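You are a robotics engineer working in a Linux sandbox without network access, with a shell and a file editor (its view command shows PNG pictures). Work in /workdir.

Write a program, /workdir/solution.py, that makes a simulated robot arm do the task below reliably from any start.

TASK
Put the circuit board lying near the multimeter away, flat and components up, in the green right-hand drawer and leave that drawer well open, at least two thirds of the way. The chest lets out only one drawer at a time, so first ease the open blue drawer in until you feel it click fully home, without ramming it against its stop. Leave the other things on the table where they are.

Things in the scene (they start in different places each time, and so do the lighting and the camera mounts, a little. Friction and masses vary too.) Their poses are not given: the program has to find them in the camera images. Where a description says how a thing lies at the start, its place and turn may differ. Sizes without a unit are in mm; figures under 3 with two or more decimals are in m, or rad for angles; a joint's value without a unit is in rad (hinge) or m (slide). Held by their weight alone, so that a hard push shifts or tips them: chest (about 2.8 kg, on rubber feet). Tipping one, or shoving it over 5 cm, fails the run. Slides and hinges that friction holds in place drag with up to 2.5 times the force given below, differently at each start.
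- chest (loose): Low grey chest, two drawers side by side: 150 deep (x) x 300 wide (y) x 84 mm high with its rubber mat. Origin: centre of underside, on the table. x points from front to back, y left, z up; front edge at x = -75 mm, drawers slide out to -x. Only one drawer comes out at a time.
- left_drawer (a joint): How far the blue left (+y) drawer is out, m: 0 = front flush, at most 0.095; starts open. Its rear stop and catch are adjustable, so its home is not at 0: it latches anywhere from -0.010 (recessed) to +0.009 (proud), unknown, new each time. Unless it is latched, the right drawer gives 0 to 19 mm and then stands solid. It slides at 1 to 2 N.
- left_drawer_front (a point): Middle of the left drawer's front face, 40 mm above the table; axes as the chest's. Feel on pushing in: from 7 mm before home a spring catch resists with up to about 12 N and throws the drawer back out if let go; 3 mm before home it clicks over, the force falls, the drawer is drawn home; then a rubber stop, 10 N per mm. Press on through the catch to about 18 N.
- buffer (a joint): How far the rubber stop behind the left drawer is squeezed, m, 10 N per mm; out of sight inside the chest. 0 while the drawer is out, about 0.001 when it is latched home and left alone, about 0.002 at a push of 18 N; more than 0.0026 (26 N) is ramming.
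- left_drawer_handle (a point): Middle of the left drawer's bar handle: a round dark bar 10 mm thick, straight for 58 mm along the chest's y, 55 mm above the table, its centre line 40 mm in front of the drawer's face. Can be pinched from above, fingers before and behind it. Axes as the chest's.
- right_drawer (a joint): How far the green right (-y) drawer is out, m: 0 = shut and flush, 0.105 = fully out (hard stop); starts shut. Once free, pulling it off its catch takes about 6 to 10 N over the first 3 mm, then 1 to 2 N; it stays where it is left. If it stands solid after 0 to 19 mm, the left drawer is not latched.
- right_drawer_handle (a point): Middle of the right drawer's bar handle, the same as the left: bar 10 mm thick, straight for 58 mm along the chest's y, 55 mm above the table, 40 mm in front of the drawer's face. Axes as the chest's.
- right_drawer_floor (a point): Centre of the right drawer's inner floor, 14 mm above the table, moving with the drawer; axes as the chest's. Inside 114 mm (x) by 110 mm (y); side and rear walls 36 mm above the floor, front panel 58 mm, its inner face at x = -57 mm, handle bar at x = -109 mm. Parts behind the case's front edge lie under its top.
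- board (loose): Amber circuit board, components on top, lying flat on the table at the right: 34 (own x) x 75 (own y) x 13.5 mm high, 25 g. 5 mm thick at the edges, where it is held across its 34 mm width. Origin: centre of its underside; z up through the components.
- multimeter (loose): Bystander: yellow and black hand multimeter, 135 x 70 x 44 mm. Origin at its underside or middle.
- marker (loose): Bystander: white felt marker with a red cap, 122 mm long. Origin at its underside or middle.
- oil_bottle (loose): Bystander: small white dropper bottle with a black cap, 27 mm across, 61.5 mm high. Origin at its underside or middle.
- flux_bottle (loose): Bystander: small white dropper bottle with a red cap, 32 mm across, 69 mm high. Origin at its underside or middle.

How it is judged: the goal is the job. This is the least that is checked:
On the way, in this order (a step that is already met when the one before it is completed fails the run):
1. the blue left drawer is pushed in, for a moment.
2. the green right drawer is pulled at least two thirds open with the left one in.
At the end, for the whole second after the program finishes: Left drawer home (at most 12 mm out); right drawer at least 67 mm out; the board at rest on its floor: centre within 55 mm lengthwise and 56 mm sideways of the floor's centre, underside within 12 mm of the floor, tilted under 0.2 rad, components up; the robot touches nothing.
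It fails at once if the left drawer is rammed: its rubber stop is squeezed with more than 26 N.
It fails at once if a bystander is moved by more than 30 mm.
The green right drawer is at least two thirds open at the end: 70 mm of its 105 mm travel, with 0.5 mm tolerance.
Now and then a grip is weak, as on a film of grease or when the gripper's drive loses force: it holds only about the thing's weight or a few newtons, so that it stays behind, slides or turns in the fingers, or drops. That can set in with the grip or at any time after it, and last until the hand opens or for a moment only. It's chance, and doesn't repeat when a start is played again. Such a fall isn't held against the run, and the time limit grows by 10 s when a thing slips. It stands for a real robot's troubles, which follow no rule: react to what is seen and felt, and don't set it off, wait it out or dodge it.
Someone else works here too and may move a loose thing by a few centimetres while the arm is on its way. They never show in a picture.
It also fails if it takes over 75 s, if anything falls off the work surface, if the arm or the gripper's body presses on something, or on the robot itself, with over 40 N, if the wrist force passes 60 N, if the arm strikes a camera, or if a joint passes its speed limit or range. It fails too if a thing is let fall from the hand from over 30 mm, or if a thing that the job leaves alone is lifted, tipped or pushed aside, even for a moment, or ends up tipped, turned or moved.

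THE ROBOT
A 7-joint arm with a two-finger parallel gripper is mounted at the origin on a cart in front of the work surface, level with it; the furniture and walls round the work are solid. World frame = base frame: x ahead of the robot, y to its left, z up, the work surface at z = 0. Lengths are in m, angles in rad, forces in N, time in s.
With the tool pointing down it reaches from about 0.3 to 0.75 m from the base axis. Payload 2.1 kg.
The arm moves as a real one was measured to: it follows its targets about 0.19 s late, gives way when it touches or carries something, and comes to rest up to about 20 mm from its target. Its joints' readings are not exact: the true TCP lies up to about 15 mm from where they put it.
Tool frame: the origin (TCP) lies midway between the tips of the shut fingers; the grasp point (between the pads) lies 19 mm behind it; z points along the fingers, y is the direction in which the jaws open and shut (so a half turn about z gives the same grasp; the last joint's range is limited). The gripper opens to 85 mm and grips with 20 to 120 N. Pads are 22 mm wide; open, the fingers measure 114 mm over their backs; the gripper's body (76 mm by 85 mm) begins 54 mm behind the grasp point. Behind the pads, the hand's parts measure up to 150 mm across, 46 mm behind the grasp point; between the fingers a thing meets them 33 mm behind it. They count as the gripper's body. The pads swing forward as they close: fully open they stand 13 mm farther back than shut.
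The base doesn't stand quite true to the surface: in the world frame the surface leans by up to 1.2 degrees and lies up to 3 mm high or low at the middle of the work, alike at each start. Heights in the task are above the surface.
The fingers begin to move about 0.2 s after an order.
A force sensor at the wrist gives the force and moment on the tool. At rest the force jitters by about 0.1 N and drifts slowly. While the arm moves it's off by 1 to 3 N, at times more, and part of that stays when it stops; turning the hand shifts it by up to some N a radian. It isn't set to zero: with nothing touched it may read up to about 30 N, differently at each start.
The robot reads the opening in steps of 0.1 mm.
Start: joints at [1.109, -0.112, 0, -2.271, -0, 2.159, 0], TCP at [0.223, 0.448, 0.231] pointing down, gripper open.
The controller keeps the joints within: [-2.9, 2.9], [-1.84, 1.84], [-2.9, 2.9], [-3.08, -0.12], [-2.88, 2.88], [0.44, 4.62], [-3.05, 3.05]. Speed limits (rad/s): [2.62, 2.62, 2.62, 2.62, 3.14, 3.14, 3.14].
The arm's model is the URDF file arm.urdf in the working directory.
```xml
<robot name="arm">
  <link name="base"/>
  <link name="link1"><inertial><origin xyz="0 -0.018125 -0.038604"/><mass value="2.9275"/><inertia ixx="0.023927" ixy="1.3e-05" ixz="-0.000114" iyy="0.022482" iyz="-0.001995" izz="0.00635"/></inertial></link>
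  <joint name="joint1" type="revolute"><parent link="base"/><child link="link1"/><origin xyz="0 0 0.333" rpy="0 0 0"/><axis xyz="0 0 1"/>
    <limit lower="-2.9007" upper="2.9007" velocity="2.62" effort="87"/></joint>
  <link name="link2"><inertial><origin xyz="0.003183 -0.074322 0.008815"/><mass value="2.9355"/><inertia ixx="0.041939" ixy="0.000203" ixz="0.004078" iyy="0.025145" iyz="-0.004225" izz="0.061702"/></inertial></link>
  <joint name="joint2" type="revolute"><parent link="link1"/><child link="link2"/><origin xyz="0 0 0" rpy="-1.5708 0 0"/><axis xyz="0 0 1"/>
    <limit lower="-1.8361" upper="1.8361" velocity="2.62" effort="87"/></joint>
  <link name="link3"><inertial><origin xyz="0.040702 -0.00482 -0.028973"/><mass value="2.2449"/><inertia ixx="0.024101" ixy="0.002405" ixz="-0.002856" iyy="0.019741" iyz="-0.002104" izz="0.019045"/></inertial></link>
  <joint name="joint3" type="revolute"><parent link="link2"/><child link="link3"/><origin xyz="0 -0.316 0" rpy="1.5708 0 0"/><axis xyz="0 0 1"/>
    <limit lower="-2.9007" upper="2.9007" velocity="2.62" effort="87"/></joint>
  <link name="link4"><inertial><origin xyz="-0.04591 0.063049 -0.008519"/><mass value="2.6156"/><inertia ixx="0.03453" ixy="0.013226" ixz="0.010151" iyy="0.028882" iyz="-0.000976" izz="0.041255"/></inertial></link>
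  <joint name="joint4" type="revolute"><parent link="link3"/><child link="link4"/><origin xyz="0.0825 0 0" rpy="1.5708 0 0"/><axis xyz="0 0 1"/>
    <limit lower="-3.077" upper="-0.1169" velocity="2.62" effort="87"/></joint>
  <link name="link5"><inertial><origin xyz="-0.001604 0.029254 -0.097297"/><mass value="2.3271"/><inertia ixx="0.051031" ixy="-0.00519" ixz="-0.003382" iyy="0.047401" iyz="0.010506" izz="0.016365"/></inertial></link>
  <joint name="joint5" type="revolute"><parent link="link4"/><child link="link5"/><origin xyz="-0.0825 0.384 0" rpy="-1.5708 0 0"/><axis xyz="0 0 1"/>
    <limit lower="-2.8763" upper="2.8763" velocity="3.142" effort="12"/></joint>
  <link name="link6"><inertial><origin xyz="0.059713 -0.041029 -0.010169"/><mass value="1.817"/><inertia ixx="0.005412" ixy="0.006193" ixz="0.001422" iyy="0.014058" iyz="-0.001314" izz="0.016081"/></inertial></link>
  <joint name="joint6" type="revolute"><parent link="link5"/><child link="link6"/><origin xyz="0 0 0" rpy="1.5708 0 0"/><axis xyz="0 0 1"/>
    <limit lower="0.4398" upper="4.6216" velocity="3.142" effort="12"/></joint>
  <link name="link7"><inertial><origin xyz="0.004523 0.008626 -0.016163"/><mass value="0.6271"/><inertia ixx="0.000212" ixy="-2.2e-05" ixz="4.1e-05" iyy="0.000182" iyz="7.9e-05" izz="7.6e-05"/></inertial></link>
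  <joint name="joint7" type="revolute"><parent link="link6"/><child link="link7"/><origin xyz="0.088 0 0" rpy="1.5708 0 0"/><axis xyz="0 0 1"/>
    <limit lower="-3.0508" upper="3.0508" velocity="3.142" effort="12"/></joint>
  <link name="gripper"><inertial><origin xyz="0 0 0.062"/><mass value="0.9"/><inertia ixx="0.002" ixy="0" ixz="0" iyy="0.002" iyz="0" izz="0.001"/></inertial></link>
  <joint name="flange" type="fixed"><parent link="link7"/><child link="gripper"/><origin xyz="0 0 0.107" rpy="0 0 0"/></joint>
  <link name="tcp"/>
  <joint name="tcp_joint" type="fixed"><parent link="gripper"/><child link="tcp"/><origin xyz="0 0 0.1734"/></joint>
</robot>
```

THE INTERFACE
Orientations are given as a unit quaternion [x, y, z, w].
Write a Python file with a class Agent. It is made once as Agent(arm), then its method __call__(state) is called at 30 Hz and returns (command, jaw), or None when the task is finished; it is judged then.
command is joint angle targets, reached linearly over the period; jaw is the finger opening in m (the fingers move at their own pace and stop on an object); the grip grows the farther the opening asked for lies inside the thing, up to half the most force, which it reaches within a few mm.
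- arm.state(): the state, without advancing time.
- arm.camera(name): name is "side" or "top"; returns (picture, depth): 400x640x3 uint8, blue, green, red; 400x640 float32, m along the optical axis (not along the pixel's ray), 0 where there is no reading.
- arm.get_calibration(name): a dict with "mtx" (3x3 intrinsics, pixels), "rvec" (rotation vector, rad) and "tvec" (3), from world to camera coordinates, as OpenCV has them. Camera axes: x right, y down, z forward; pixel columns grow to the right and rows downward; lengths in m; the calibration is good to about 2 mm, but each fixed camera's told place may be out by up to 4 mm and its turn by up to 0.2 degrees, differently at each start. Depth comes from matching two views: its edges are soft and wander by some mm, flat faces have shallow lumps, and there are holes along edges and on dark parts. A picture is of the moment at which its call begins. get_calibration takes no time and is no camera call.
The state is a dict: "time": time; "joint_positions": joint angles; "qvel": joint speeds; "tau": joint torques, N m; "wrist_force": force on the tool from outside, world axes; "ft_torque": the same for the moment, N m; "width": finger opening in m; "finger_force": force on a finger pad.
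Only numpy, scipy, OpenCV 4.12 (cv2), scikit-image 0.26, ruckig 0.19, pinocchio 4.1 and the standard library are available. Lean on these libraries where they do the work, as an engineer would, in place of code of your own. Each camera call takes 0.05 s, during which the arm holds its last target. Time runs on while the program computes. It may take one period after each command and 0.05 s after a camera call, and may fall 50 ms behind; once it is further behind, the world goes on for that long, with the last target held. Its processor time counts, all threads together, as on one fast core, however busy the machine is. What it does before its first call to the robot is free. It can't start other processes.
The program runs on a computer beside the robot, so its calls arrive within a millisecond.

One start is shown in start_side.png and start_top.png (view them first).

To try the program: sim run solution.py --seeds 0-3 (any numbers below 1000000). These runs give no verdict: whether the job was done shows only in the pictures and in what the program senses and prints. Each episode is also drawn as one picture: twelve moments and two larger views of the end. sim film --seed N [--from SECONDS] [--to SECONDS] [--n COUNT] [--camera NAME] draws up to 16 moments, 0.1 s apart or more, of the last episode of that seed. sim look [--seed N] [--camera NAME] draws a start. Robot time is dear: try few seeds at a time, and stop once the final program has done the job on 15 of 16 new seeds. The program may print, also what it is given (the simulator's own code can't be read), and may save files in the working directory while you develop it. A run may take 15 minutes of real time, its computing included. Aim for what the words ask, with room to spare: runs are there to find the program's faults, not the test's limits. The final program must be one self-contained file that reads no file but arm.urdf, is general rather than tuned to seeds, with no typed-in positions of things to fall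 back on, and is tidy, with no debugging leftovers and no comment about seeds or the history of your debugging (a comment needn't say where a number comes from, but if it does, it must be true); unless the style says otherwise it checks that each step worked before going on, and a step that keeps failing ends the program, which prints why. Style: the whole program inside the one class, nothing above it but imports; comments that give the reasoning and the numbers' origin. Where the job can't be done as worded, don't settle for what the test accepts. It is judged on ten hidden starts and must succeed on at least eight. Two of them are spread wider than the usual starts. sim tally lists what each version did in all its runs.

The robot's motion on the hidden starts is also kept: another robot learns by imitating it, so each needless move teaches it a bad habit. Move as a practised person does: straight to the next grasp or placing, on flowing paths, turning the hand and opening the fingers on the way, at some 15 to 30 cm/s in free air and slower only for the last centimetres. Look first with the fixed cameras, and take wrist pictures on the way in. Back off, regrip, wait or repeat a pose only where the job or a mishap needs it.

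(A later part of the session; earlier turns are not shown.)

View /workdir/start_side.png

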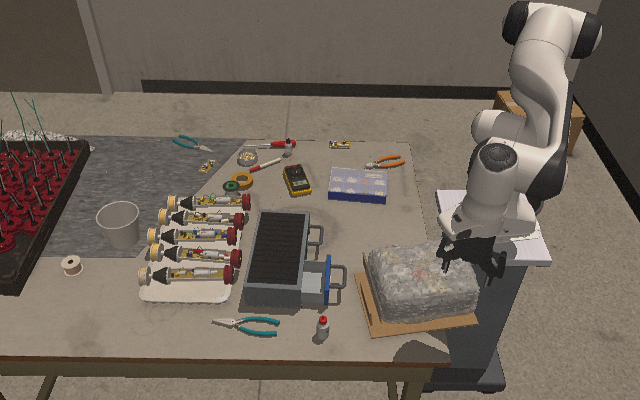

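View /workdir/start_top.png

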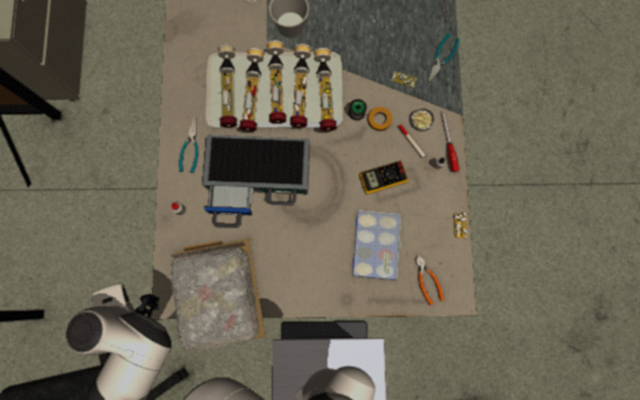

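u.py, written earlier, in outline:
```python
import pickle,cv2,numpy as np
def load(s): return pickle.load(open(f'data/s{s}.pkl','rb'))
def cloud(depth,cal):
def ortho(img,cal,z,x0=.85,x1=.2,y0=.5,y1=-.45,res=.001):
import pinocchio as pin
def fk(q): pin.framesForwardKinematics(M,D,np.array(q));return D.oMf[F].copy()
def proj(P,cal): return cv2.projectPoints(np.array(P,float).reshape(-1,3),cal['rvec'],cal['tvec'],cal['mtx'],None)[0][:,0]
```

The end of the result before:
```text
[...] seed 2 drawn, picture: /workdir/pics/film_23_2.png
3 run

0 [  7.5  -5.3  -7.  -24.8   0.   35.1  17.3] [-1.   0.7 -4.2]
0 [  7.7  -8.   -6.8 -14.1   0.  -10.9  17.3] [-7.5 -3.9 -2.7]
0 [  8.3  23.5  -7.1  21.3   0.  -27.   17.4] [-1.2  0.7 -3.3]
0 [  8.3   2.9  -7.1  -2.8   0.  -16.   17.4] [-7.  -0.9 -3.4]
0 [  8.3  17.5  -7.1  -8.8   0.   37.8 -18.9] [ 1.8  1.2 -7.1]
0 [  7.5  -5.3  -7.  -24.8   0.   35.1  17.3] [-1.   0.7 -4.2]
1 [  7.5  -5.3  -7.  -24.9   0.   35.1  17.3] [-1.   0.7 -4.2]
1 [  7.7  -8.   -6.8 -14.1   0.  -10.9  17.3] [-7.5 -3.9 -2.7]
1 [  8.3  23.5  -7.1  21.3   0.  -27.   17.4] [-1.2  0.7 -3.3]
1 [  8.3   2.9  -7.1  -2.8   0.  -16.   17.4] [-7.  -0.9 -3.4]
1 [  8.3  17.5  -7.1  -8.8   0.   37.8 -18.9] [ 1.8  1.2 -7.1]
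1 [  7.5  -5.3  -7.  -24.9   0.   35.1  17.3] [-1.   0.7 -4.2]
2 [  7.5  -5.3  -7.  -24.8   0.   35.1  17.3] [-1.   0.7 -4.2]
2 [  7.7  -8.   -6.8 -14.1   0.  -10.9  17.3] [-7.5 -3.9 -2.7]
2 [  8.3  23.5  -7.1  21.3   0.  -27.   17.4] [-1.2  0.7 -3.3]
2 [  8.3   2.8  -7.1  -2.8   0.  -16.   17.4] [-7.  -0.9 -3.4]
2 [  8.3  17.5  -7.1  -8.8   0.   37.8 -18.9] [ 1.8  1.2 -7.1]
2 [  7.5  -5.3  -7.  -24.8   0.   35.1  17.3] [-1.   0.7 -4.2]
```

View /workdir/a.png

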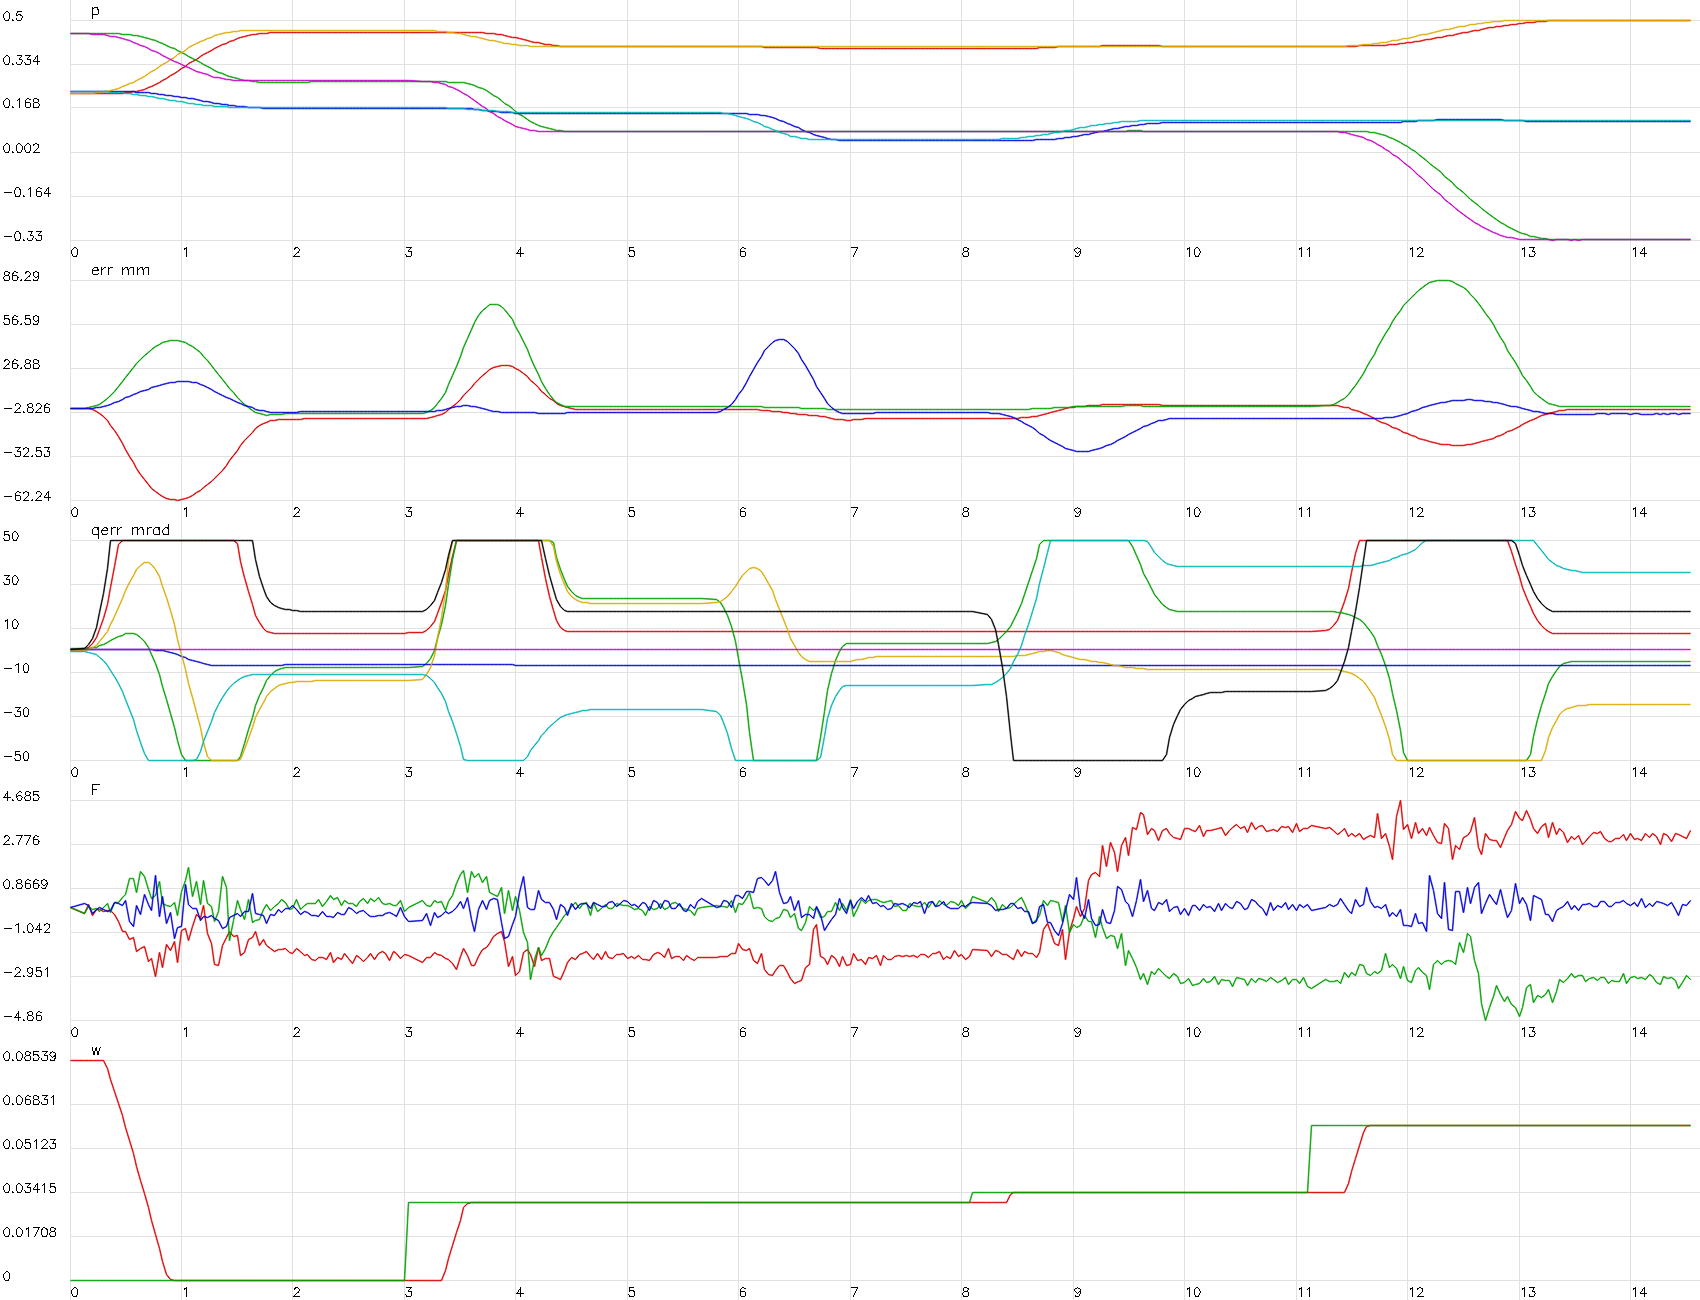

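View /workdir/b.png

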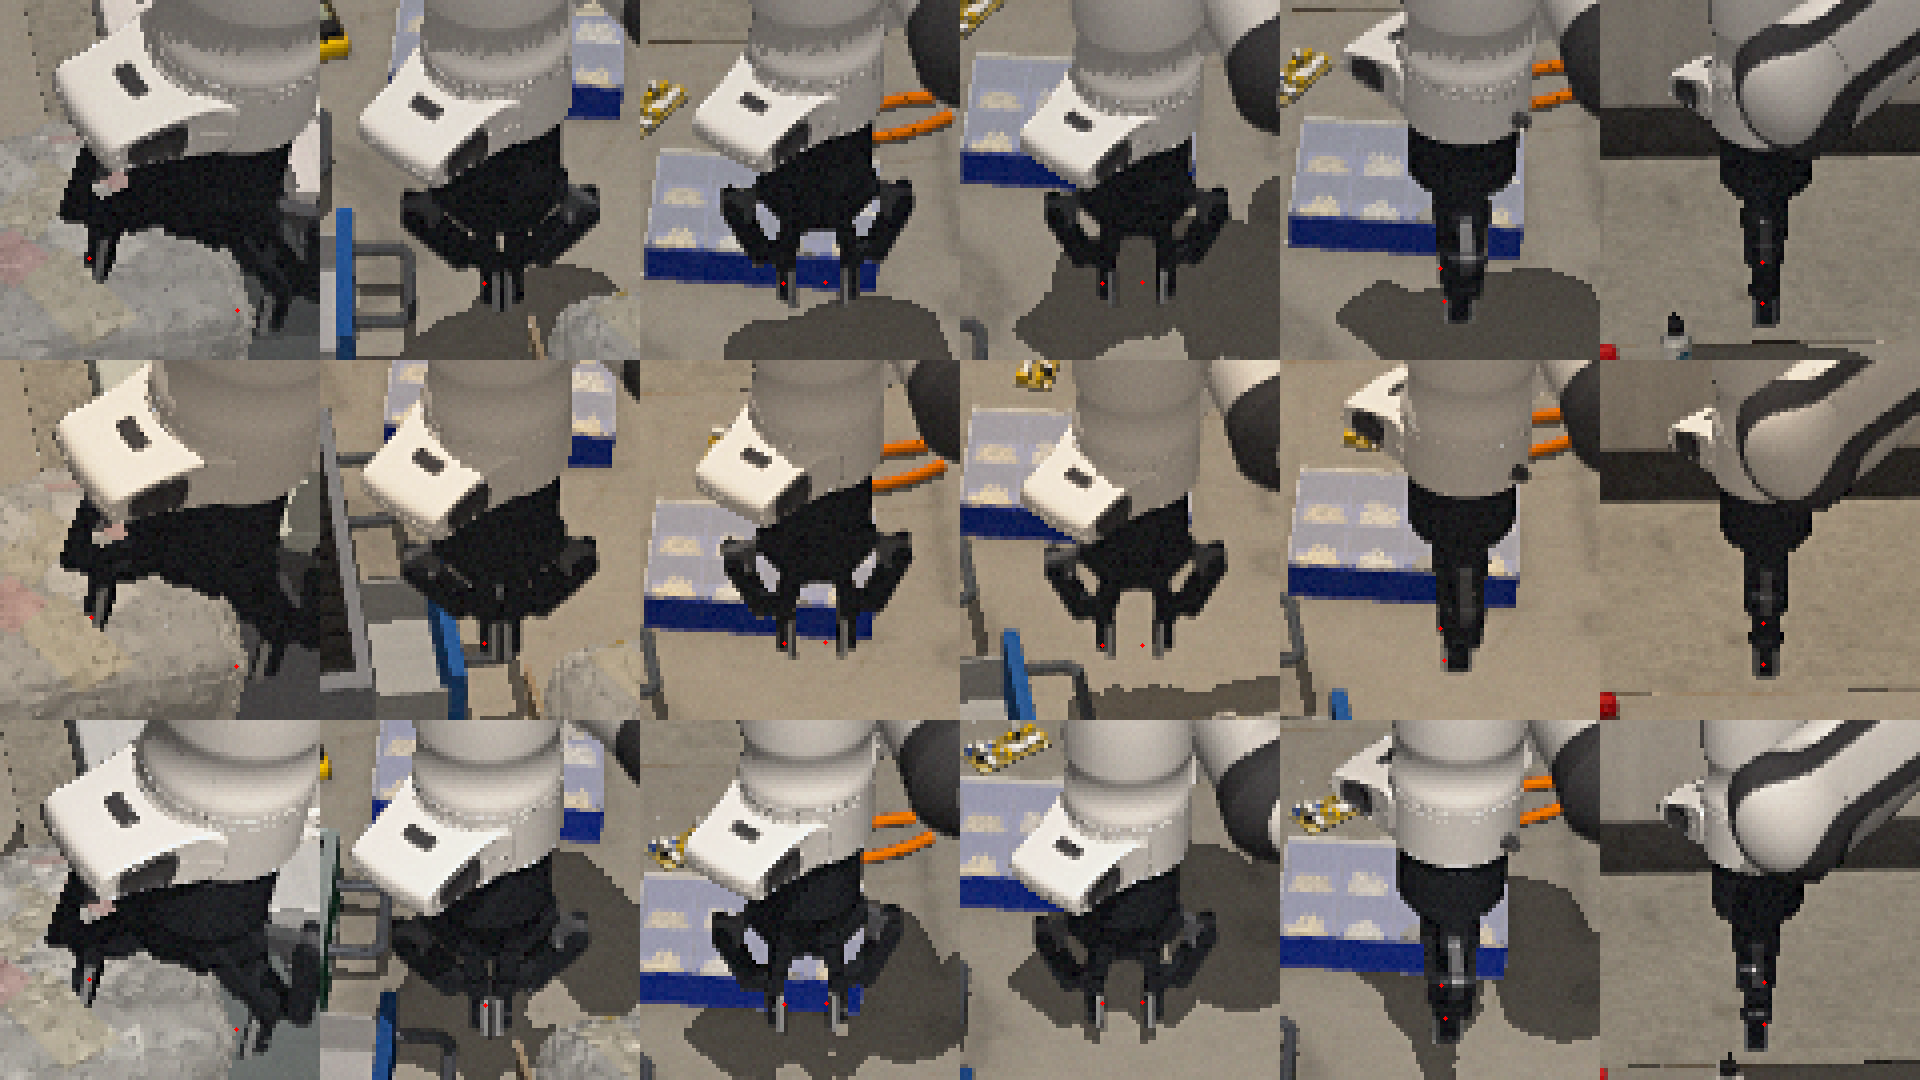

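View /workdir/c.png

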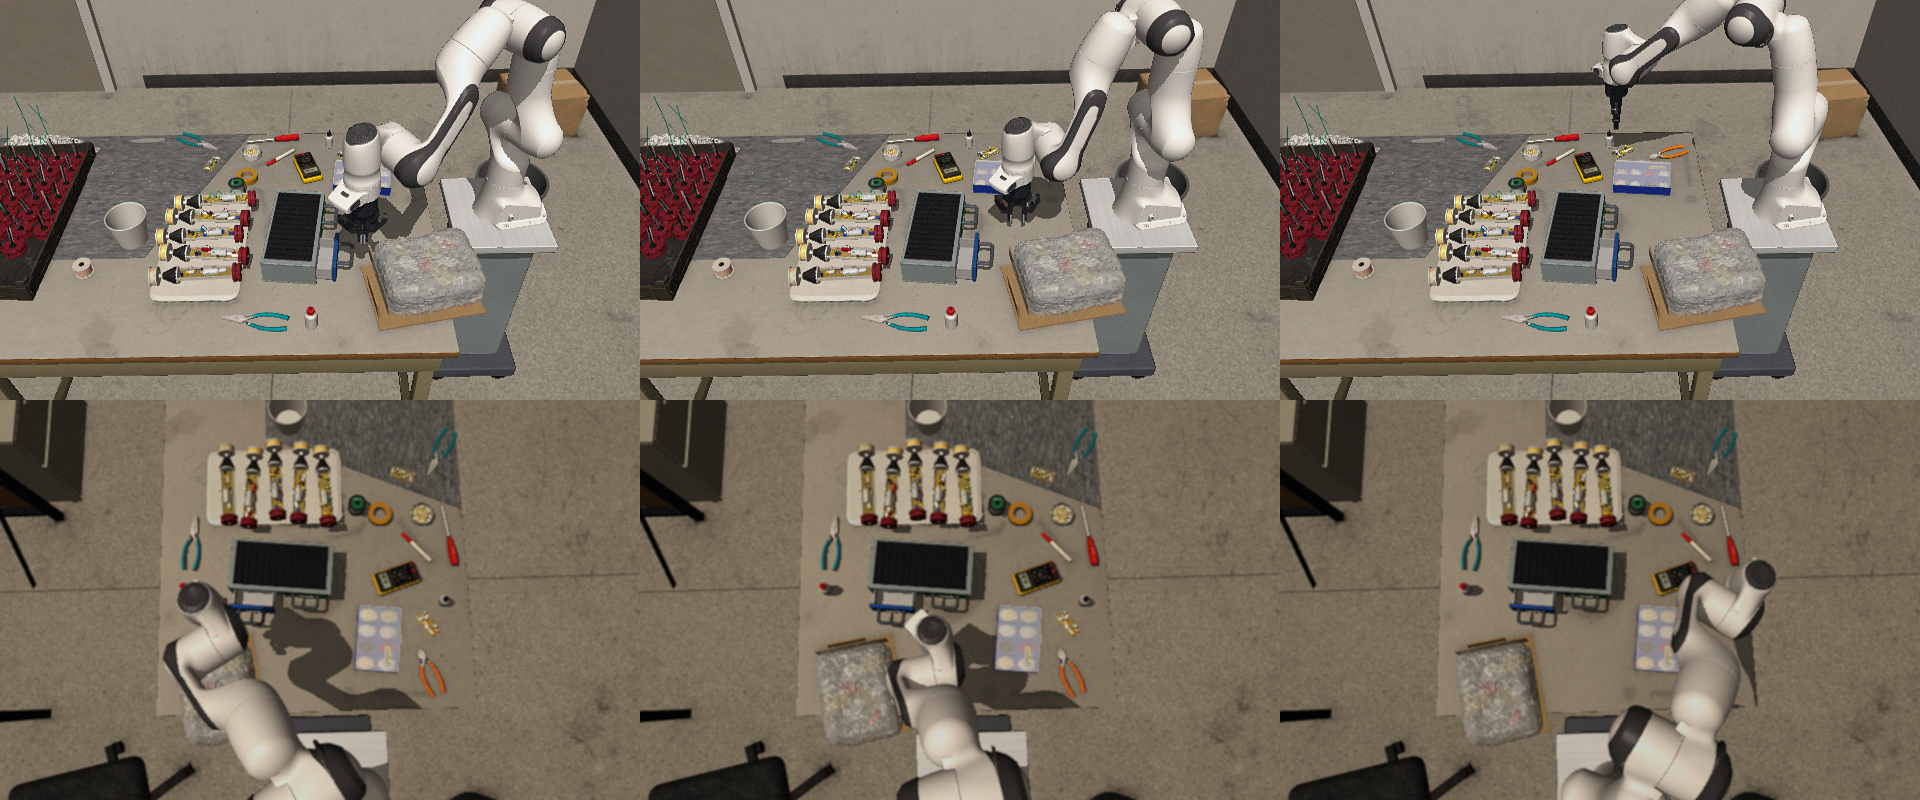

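```bash
cd /workdir; python - <<'E'
from u import *
from scipy.optimize import least_squares
# board pixel hints read off the montage (for inspection only)
H=[(299,156),(655,169),(1007,163),(1386,146),(1741,143),(310,469),(596,381),(1029,455),(1378,406),(1712,406),(279,692),(661,735),(1000,701),(1366,708),(1722,713),(300,991),(660,1001),(1042,996),(1385,1004),(1693,970)]
T=[];S=[]
for s,(u,v) in enumerate(H):
    d=load(s);u=u%360+140;v=v%280+60;P=cloud(cv2.medianBlur(d['top'][0][1],5),d['top_cal'])[v,u];print(s,P.round(3))
    z=.0025+.005*(P[0]-.5)+.0185*P[1]+.005
    t=[ortho(d[n][0][0],d[n+'_cal'],z,P[0]+.06,P[0]-.0599,P[1]+.06,P[1]-.0599,res=.12/180) for n in('top','side')]
    T.append(np.hstack(t))
cv2.imwrite('a.png',np.vstack([np.hstack(T[i*5:i*5+5]) for i in range(4)]))
cv2.imwrite('b.png',np.vstack([np.hstack([ortho(load(s)[n][0][0],load(s)[n+'_cal'],.09,.75,.36,.42,-.05,res=.001) for s in(1,6,11,12)]) for n in('top','side')]))
d=pickle.load(open('data/e0.pkl','rb'));L=d['log']
t=np.array([a['time'] for a,b in L]);q=np.array([a['joint_positions'] for a,b in L]);c=np.array([b[0] for a,b in L])
p=np.array([fk(a).translation for a in q]);pc=np.array([fk(a).translation for a in c])
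def sim(x,pc):
    a=pc[0].copy();b=a.copy();o=[]
    for i in range(len(t)):
        dt=t[i]-t[i-1] if i else 0
        a=a+(pc[max(i-1,0)]-a)*(1-np.exp(-dt/x[0]));b=b+(a-b)*(1-np.exp(-dt/x[1]));o.append(b)
    return np.array(o)
for k in range(3):
    r=least_squares(lambda x:np.diff(sim(x,pc[:,k])-p[:,k]),[.05,.12]);print(k,r.x,r.fun.std())
    r=least_squares(lambda x:np.diff(sim([1e-3,x[1]],np.interp(t-x[0],t,pc[:,k]))-p[:,k]),[.05,.12]);print(' delay',k,r.x,r.fun.std())
r=least_squares(lambda x:np.diff(sim([1e-3,x[1]],np.interp(t-x[0],t,c[:,6]))-q[:,6]),[.05,.12]);print(r.x)
E
```

View /workdir/a.png

View /workdir/b.png

```text
0 [ 0.512 -0.317  0.006]
1 [ 0.434 -0.322 -0.001]
2 [ 0.461 -0.294  0.012]
3 [ 0.516 -0.353  0.005]
4 [ 0.545 -0.349 -0.006]
5 [ 0.395 -0.366 -0.002]
6 [ 0.661 -0.156  0.009]
7 [ 0.428 -0.379 -0.002]
8 [ 0.585 -0.346  0.008]
9 [ 0.597 -0.242  0.001]
10 [ 0.562 -0.303 -0.004]
11 [ 0.462 -0.332  0.003]
12 [ 0.554 -0.288  0.006]
13 [ 0.501 -0.285 -0.003]
14 [ 0.523 -0.277 -0.002]
15 [ 0.509 -0.322  0.007]
16 [ 0.473 -0.336  0.001]
17 [ 0.473 -0.389  0.009]
18 [ 0.47  -0.338 -0.001]
19 [ 0.581 -0.202  0.001]
0 [0.11750564 0.1175521 ] 0.00036998666778052894
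 delay 0 [0.1517159  0.06884453] 0.00033634521911379524
1 [0.11095252 0.11096191] 0.0004862809545289486
 delay 1 [1.98482033e-01 3.41593569e-05] 0.00021720338060493392
2 [0.13443564 0.13442234] 0.0003746194492272723
 delay 2 [0.23969211 0.0157622 ] 0.00025968350451032325
[0.17678199 0.02970535]
scipy/optimize/_lsq/trf.py:527: RuntimeWarning: overflow encountered in dot
  cost_new = 0.5 * np.dot(f_new, f_new)
<stdin>:20: RuntimeWarning: overflow encountered in scalar multiply
numpy/lib/_function_base_impl.py:1518: RuntimeWarning: invalid value encountered in subtract
  a = op(a[slice1], a[slice2])
```

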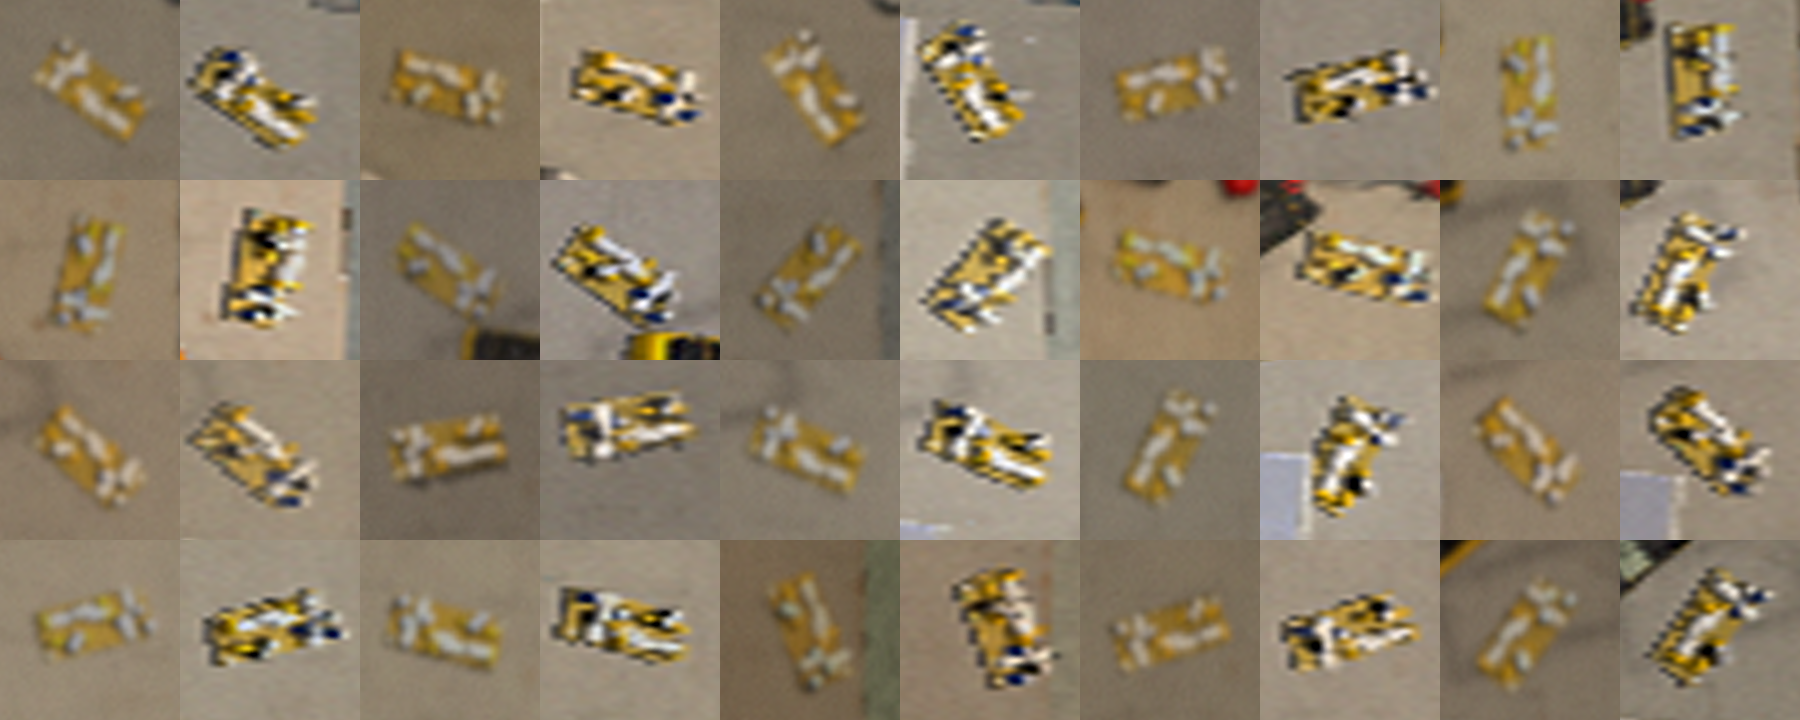

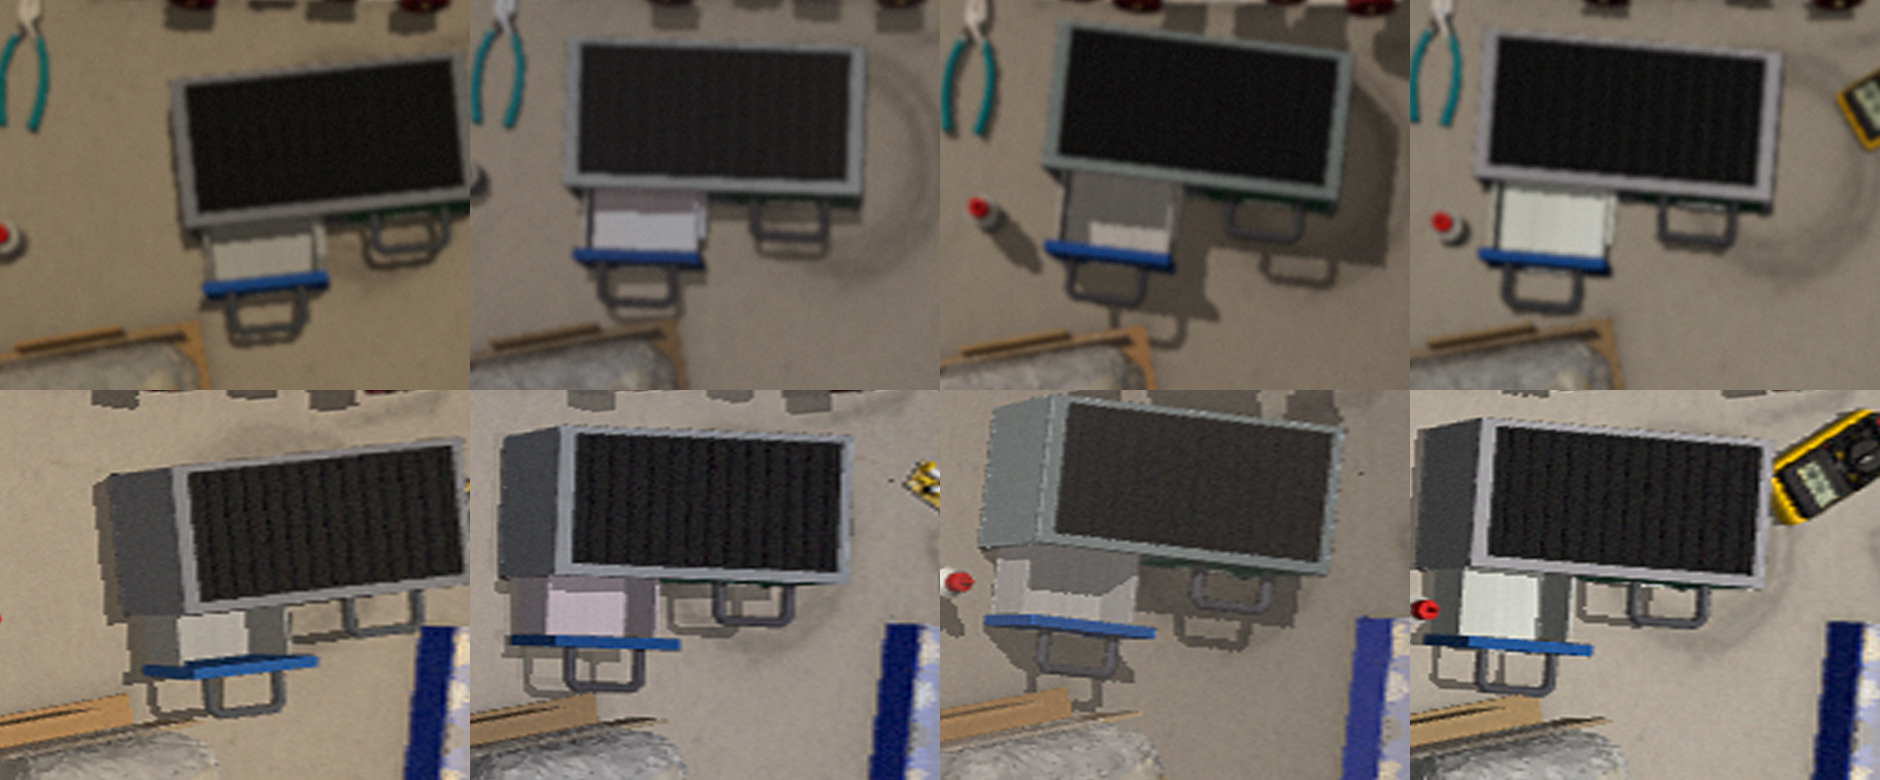

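```bash
cd /workdir; cat >> u.py <<'E'
BH=[(.512,-.317),(.434,-.322),(.461,-.294),(.516,-.353),(.545,-.349),(.395,-.366),(.661,-.156),(.428,-.379),(.585,-.346),(.597,-.242),(.562,-.303),(.462,-.332),(.554,-.288),(.501,-.285),(.523,-.277),(.509,-.322),(.473,-.336),(.473,-.389),(.47,-.338),(.581,-.202)]
np.set_printoptions(precision=3,suppress=True,linewidth=170)
E
python - <<'E'
from u import *
from scipy.optimize import minimize
DS=[load(s) for s in range(20)]
IM=[np.mean([f[0] for f in d['top']],0).astype('f4') for d in DS]
gy,gx=np.mgrid[-25:26,-46:47]*.001  # columns: along length; rows: across (down = -)
def patch(s,p):
    c,sn=np.cos(p[2]),np.sin(p[2]);X=p[0]+c*gx+sn*gy;Y=p[1]+sn*gx-c*gy;cal=DS[s]['top_cal']
    P=np.stack([X,Y,X*0+.003],-1)@cv2.Rodrigues(cal['rvec'])[0].T+cal['tvec'];q=P@cal['mtx'].T
    a=cv2.remap(IM[s],(q[...,:2]/q[...,2:]).astype('f4'),None,cv2.INTER_CUBIC)
    return a/np.median(np.r_[a[0],a[-1]],0)
def n(a): a=a-a.mean((0,1));return a/np.linalg.norm(a)
T=patch(4,[.545,-.349,np.radians(-2)]);PS=[]
for it in range(3):
    t=n(T);new=[]
    for s in range(20):
        f=lambda x:-(n(patch(s,x*[.001,.001,.03]))*t).sum()
        st=[PS[s]] if it else [np.r_[BH[s],a]/[.001,.001,.03] for a in np.arange(0,6.28,.785)]
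        r=min((minimize(f,x,method='Nelder-Mead',options=dict(initial_simplex=x+np.r_[np.zeros((1,3)),3*np.eye(3)],xatol=.1,fatol=1e-3)) for x in st),key=lambda r:r.fun);new.append(r.x)
        if it==2:print(s,r.x*[.001,.001,.03],round(r.fun,2))
    PS=new;T=np.mean([patch(s,PS[s]*[.001,.001,.03]) for s in range(20)],0)
np.save('data/bp.npy',np.array(PS)*[.001,.001,.03])
am=(T[...,2]+T[...,1]-2*T[...,0])/T.sum(-1);print(am.max(),am.min())
o=[]
for a in((T*130).clip(0,255).astype('u1'),cv2.applyColorMap(((am+.1)*450).clip(0,255).astype('u1'),cv2.COLORMAP_TURBO)):
    a=cv2.resize(a,None,fx=10,fy=10)
    for x in range(-40,41,10):cv2.line(a,(465+x*10,0),(465+x*10,510),(0,0,0))
    for y in range(-20,21,10):cv2.line(a,(0,255+y*10),(930,255+y*10),(0,0,0))
    o.append(a)
cv2.imwrite('a.png',np.vstack(o))
d=pickle.load(open('data/e0.pkl','rb'));L=d['log'];t=np.array([a['time'] for a,b in L])
for fr in('gripper','tcp'):
  for tt in(2.9,5.6,8,11,14.3):
    a,b=L[np.searchsorted(t,tt)];q=a['joint_positions'];J=pin.computeFrameJacobian(M,D,q,M.getFrameId(fr),pin.LOCAL_WORLD_ALIGNED)
    K=np.diag([40,30,50,25,35,25,10])+J.T@np.diag([750,750,750,15,15,15])@J
    print(fr,K@(b[0]-q),a['tau']-pin.computeGeneralizedGravity(M,D,q))
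E
```

View /workdir/a.png

```text
0 [ 0.512 -0.322  3.995] -0.9
1 [ 0.436 -0.32   1.237] -0.94
2 [ 0.462 -0.299  3.661] -0.93
3 [ 0.519 -0.356  1.747] -0.94
4 [ 0.545 -0.349 -0.034] -0.87
5 [ 0.393 -0.366  5.974] -0.85
6 [ 0.663 -0.153  0.906] -0.84
7 [ 0.426 -0.379  5.484] -0.89
8 [ 0.588 -0.347  1.257] -0.89
9 [ 0.599 -0.242  2.614] -0.91
10 [ 0.558 -0.303  0.798] -0.91
11 [ 0.467 -0.331  4.773] -0.83
12 [ 0.556 -0.289  4.219] -0.87
13 [ 0.503 -0.286  2.587] -0.92
14 [ 0.523 -0.276  0.745] -0.93
15 [ 0.513 -0.326  1.759] -0.87
16 [ 0.474 -0.336  4.369] -0.83
17 [ 0.474 -0.388  0.317] -0.91
18 [ 0.471 -0.34   4.903] -0.92
19 [ 0.579 -0.2    2.447] -0.94
0.7060527 -0.13167852
gripper [-0.26  -1.057  0.389  2.731 -0.166  1.152 -0.419] [-0.623 -0.809  0.081  1.457 -0.171  0.798 -0.45 ]
gripper [-0.281 -2.157  0.411 -0.075 -0.193  1.003 -0.414] [-0.571 -1.772  0.012 -0.347 -0.212  0.993 -0.453]
gripper [-0.24  -1.727  0.446  2.257 -0.207  1.214 -0.417] [-0.608 -1.121  0.103  1.054 -0.22   0.938 -0.454]
gripper [-0.821 -2.528 -0.12   2.085  0.246 -0.635  0.493] [-1.071 -1.565 -0.437  0.845  0.241 -0.92   0.455]
gripper [-0.211 -1.589  0.434  2.646 -0.159 -0.514 -0.42 ] [-0.786 -0.507  0.075  1.54  -0.169 -0.82  -0.456]
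tcp [-0.235 -2.114  0.41   4.478 -0.208  2.482 -0.419] [-0.623 -0.809  0.081  1.457 -0.171  0.798 -0.45 ]
tcp [-0.353 -2.29   0.366  1.301 -0.271  1.54  -0.414] [-0.571 -1.772  0.012 -0.347 -0.212  0.993 -0.453]
tcp [-0.229 -2.927  0.456  4.349 -0.233  2.422 -0.417] [-0.608 -1.121  0.103  1.054 -0.22   0.938 -0.454]
tcp [-0.878 -2.213 -0.159  1.286  0.19  -1.032  0.493] [-1.071 -1.565 -0.437  0.845  0.241 -0.92   0.455]
tcp [-0.049 -1.66   0.593  2.169 -0.157 -0.552 -0.42 ] [-0.786 -0.507  0.075  1.54  -0.169 -0.82  -0.456]
```

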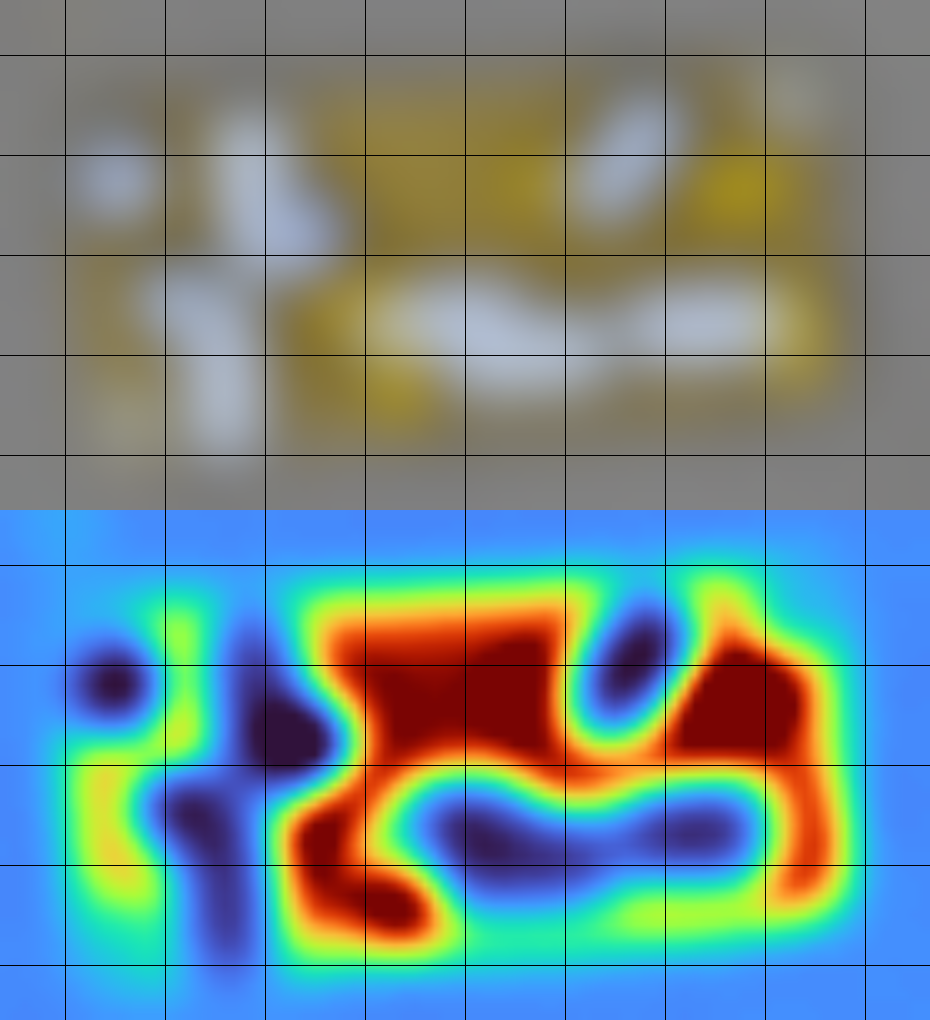

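```bash
cd /workdir; python - <<'E'
from u import *
d=pickle.load(open('data/e0.pkl','rb'));L=d['log'];t=np.array([a['time'] for a,b in L])
q=np.array([a['joint_positions'] for a,b in L]);v=np.array([a['qvel'] for a,b in L]);c=np.array([b[0] for a,b in L])
tau=np.array([a['tau']-pin.computeGeneralizedGravity(M,D,a['joint_positions']) for a,b in L])
acc=np.gradient(v,t,axis=0);fr=np.array([a['tau']-pin.rnea(M,D,q[i],v[i],acc[i]) for i,(a,b) in enumerate(L)])
for j in range(7):
    k=abs(v[:,j])>.01
    if k.sum()>5: print(j,k.sum(),(v[k,j]>0).sum(),np.linalg.lstsq(np.c_[np.sign(v[k,j]),v[k,j],np.ones(k.sum())],fr[k,j],rcond=None)[0])
Js=[pin.computeFrameJacobian(M,D,a,M.getFrameId('gripper'),pin.LOCAL_WORLD_ALIGNED).copy() for a in q]
for dl in np.arange(.0,.2,.02):
    cd=np.array([np.interp(t-dl,t+1/30,c[:,j]) for j in range(7)]).T;A=[]
    for i,J in enumerate(Js):
        e=cd[i]-q[i];A.append(np.c_[np.diag(e),J[:3].T@J[:3]@e,J[3:].T@J[3:]@e,-np.diag(v[i]),-J[:3].T@J[:3]@v[i],-J[3:].T@J[3:]@v[i],J[2]])
    A=np.vstack(A);x=np.linalg.lstsq(A,tau.ravel(),rcond=None)[0];print(round(dl,2),(A@x-tau.ravel()).std().round(3),x.round(1))
E
```

```text
0 127 0 [ 0.68  -0.289 -0.68 ]
1 172 104 [ 0.8    0.859 -1.2  ]
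2 12 0 [ 0.596 -3.83  -0.596]
3 168 98 [0.815 0.059 0.443]
5 167 89 [0.884 0.108 0.035]
6 177 50 [ 0.455 -0.037 -0.01 ]
0.0 0.251 [  42.1   28.9   -3.    16.9 4868.7   24.7    6.8  183.8    8.4    7.8    6.4    7.4    4.5    7.7    3.5    1.1   23.4    1.6    0.9]
0.02 0.215 [  50.5   31.7   -4.5   20.3 3991.3   25.     8.8  212.6    9.7    8.5    7.     7.4    5.1    5.9    3.2    1.3   24.8    1.7    0.7]
0.04 0.175 [  60.4   34.7   -6.3   23.6 3032.3   25.2   10.9  250.1   11.1    9.1    7.5    6.4    5.6    4.     2.8    1.5   26.4    1.8    0.5]
0.06 0.138 [  70.7   37.5   -8.    26.1 2120.2   25.3   12.4  295.6   12.3    9.3    7.9    3.9    5.8    2.     2.4    1.5   27.7    1.8    0.3]
0.08 0.121 [  80.5   39.9   -9.5   27.  1325.3   25.5   12.8  347.5   13.3    9.1    8.2   -0.4    5.6    0.1    1.9    1.3   28.1    1.7    0. ]
0.1 0.143 [ 89.9  41.8 -11.   25.8 626.3  25.7  12.1 406.2  14.1   8.3   8.3  -7.    5.   -1.7   1.4   0.9  27.2   1.5  -0.3]
0.12 0.188 [ 95.9  43.  -12.2  23.1 202.6  25.8  10.8 453.5  14.6   6.9   8.2 -13.4   4.1  -3.1   0.9   0.5  23.2   1.3  -0.5]
0.14 0.245 [100.3  43.1 -13.5  19.1 -74.1  26.    9.4 491.7  14.8   5.2   7.7 -20.1   3.1  -4.2   0.4   0.2  17.    1.   -0.6]
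0.16 0.296 [ 102.7   42.   -14.7   15.2 -161.2   26.2    8.4  510.7   14.7    3.2    6.9  -24.7    2.2   -4.9   -0.2   -0.     8.5    0.7   -0.7]
0.18 0.334 [ 104.2   40.   -16.    12.2 -114.1   26.3    8.   512.4   14.5    1.2    5.9  -26.4    1.5   -5.3   -0.7   -0.2   -1.1    0.4   -0.6]
```

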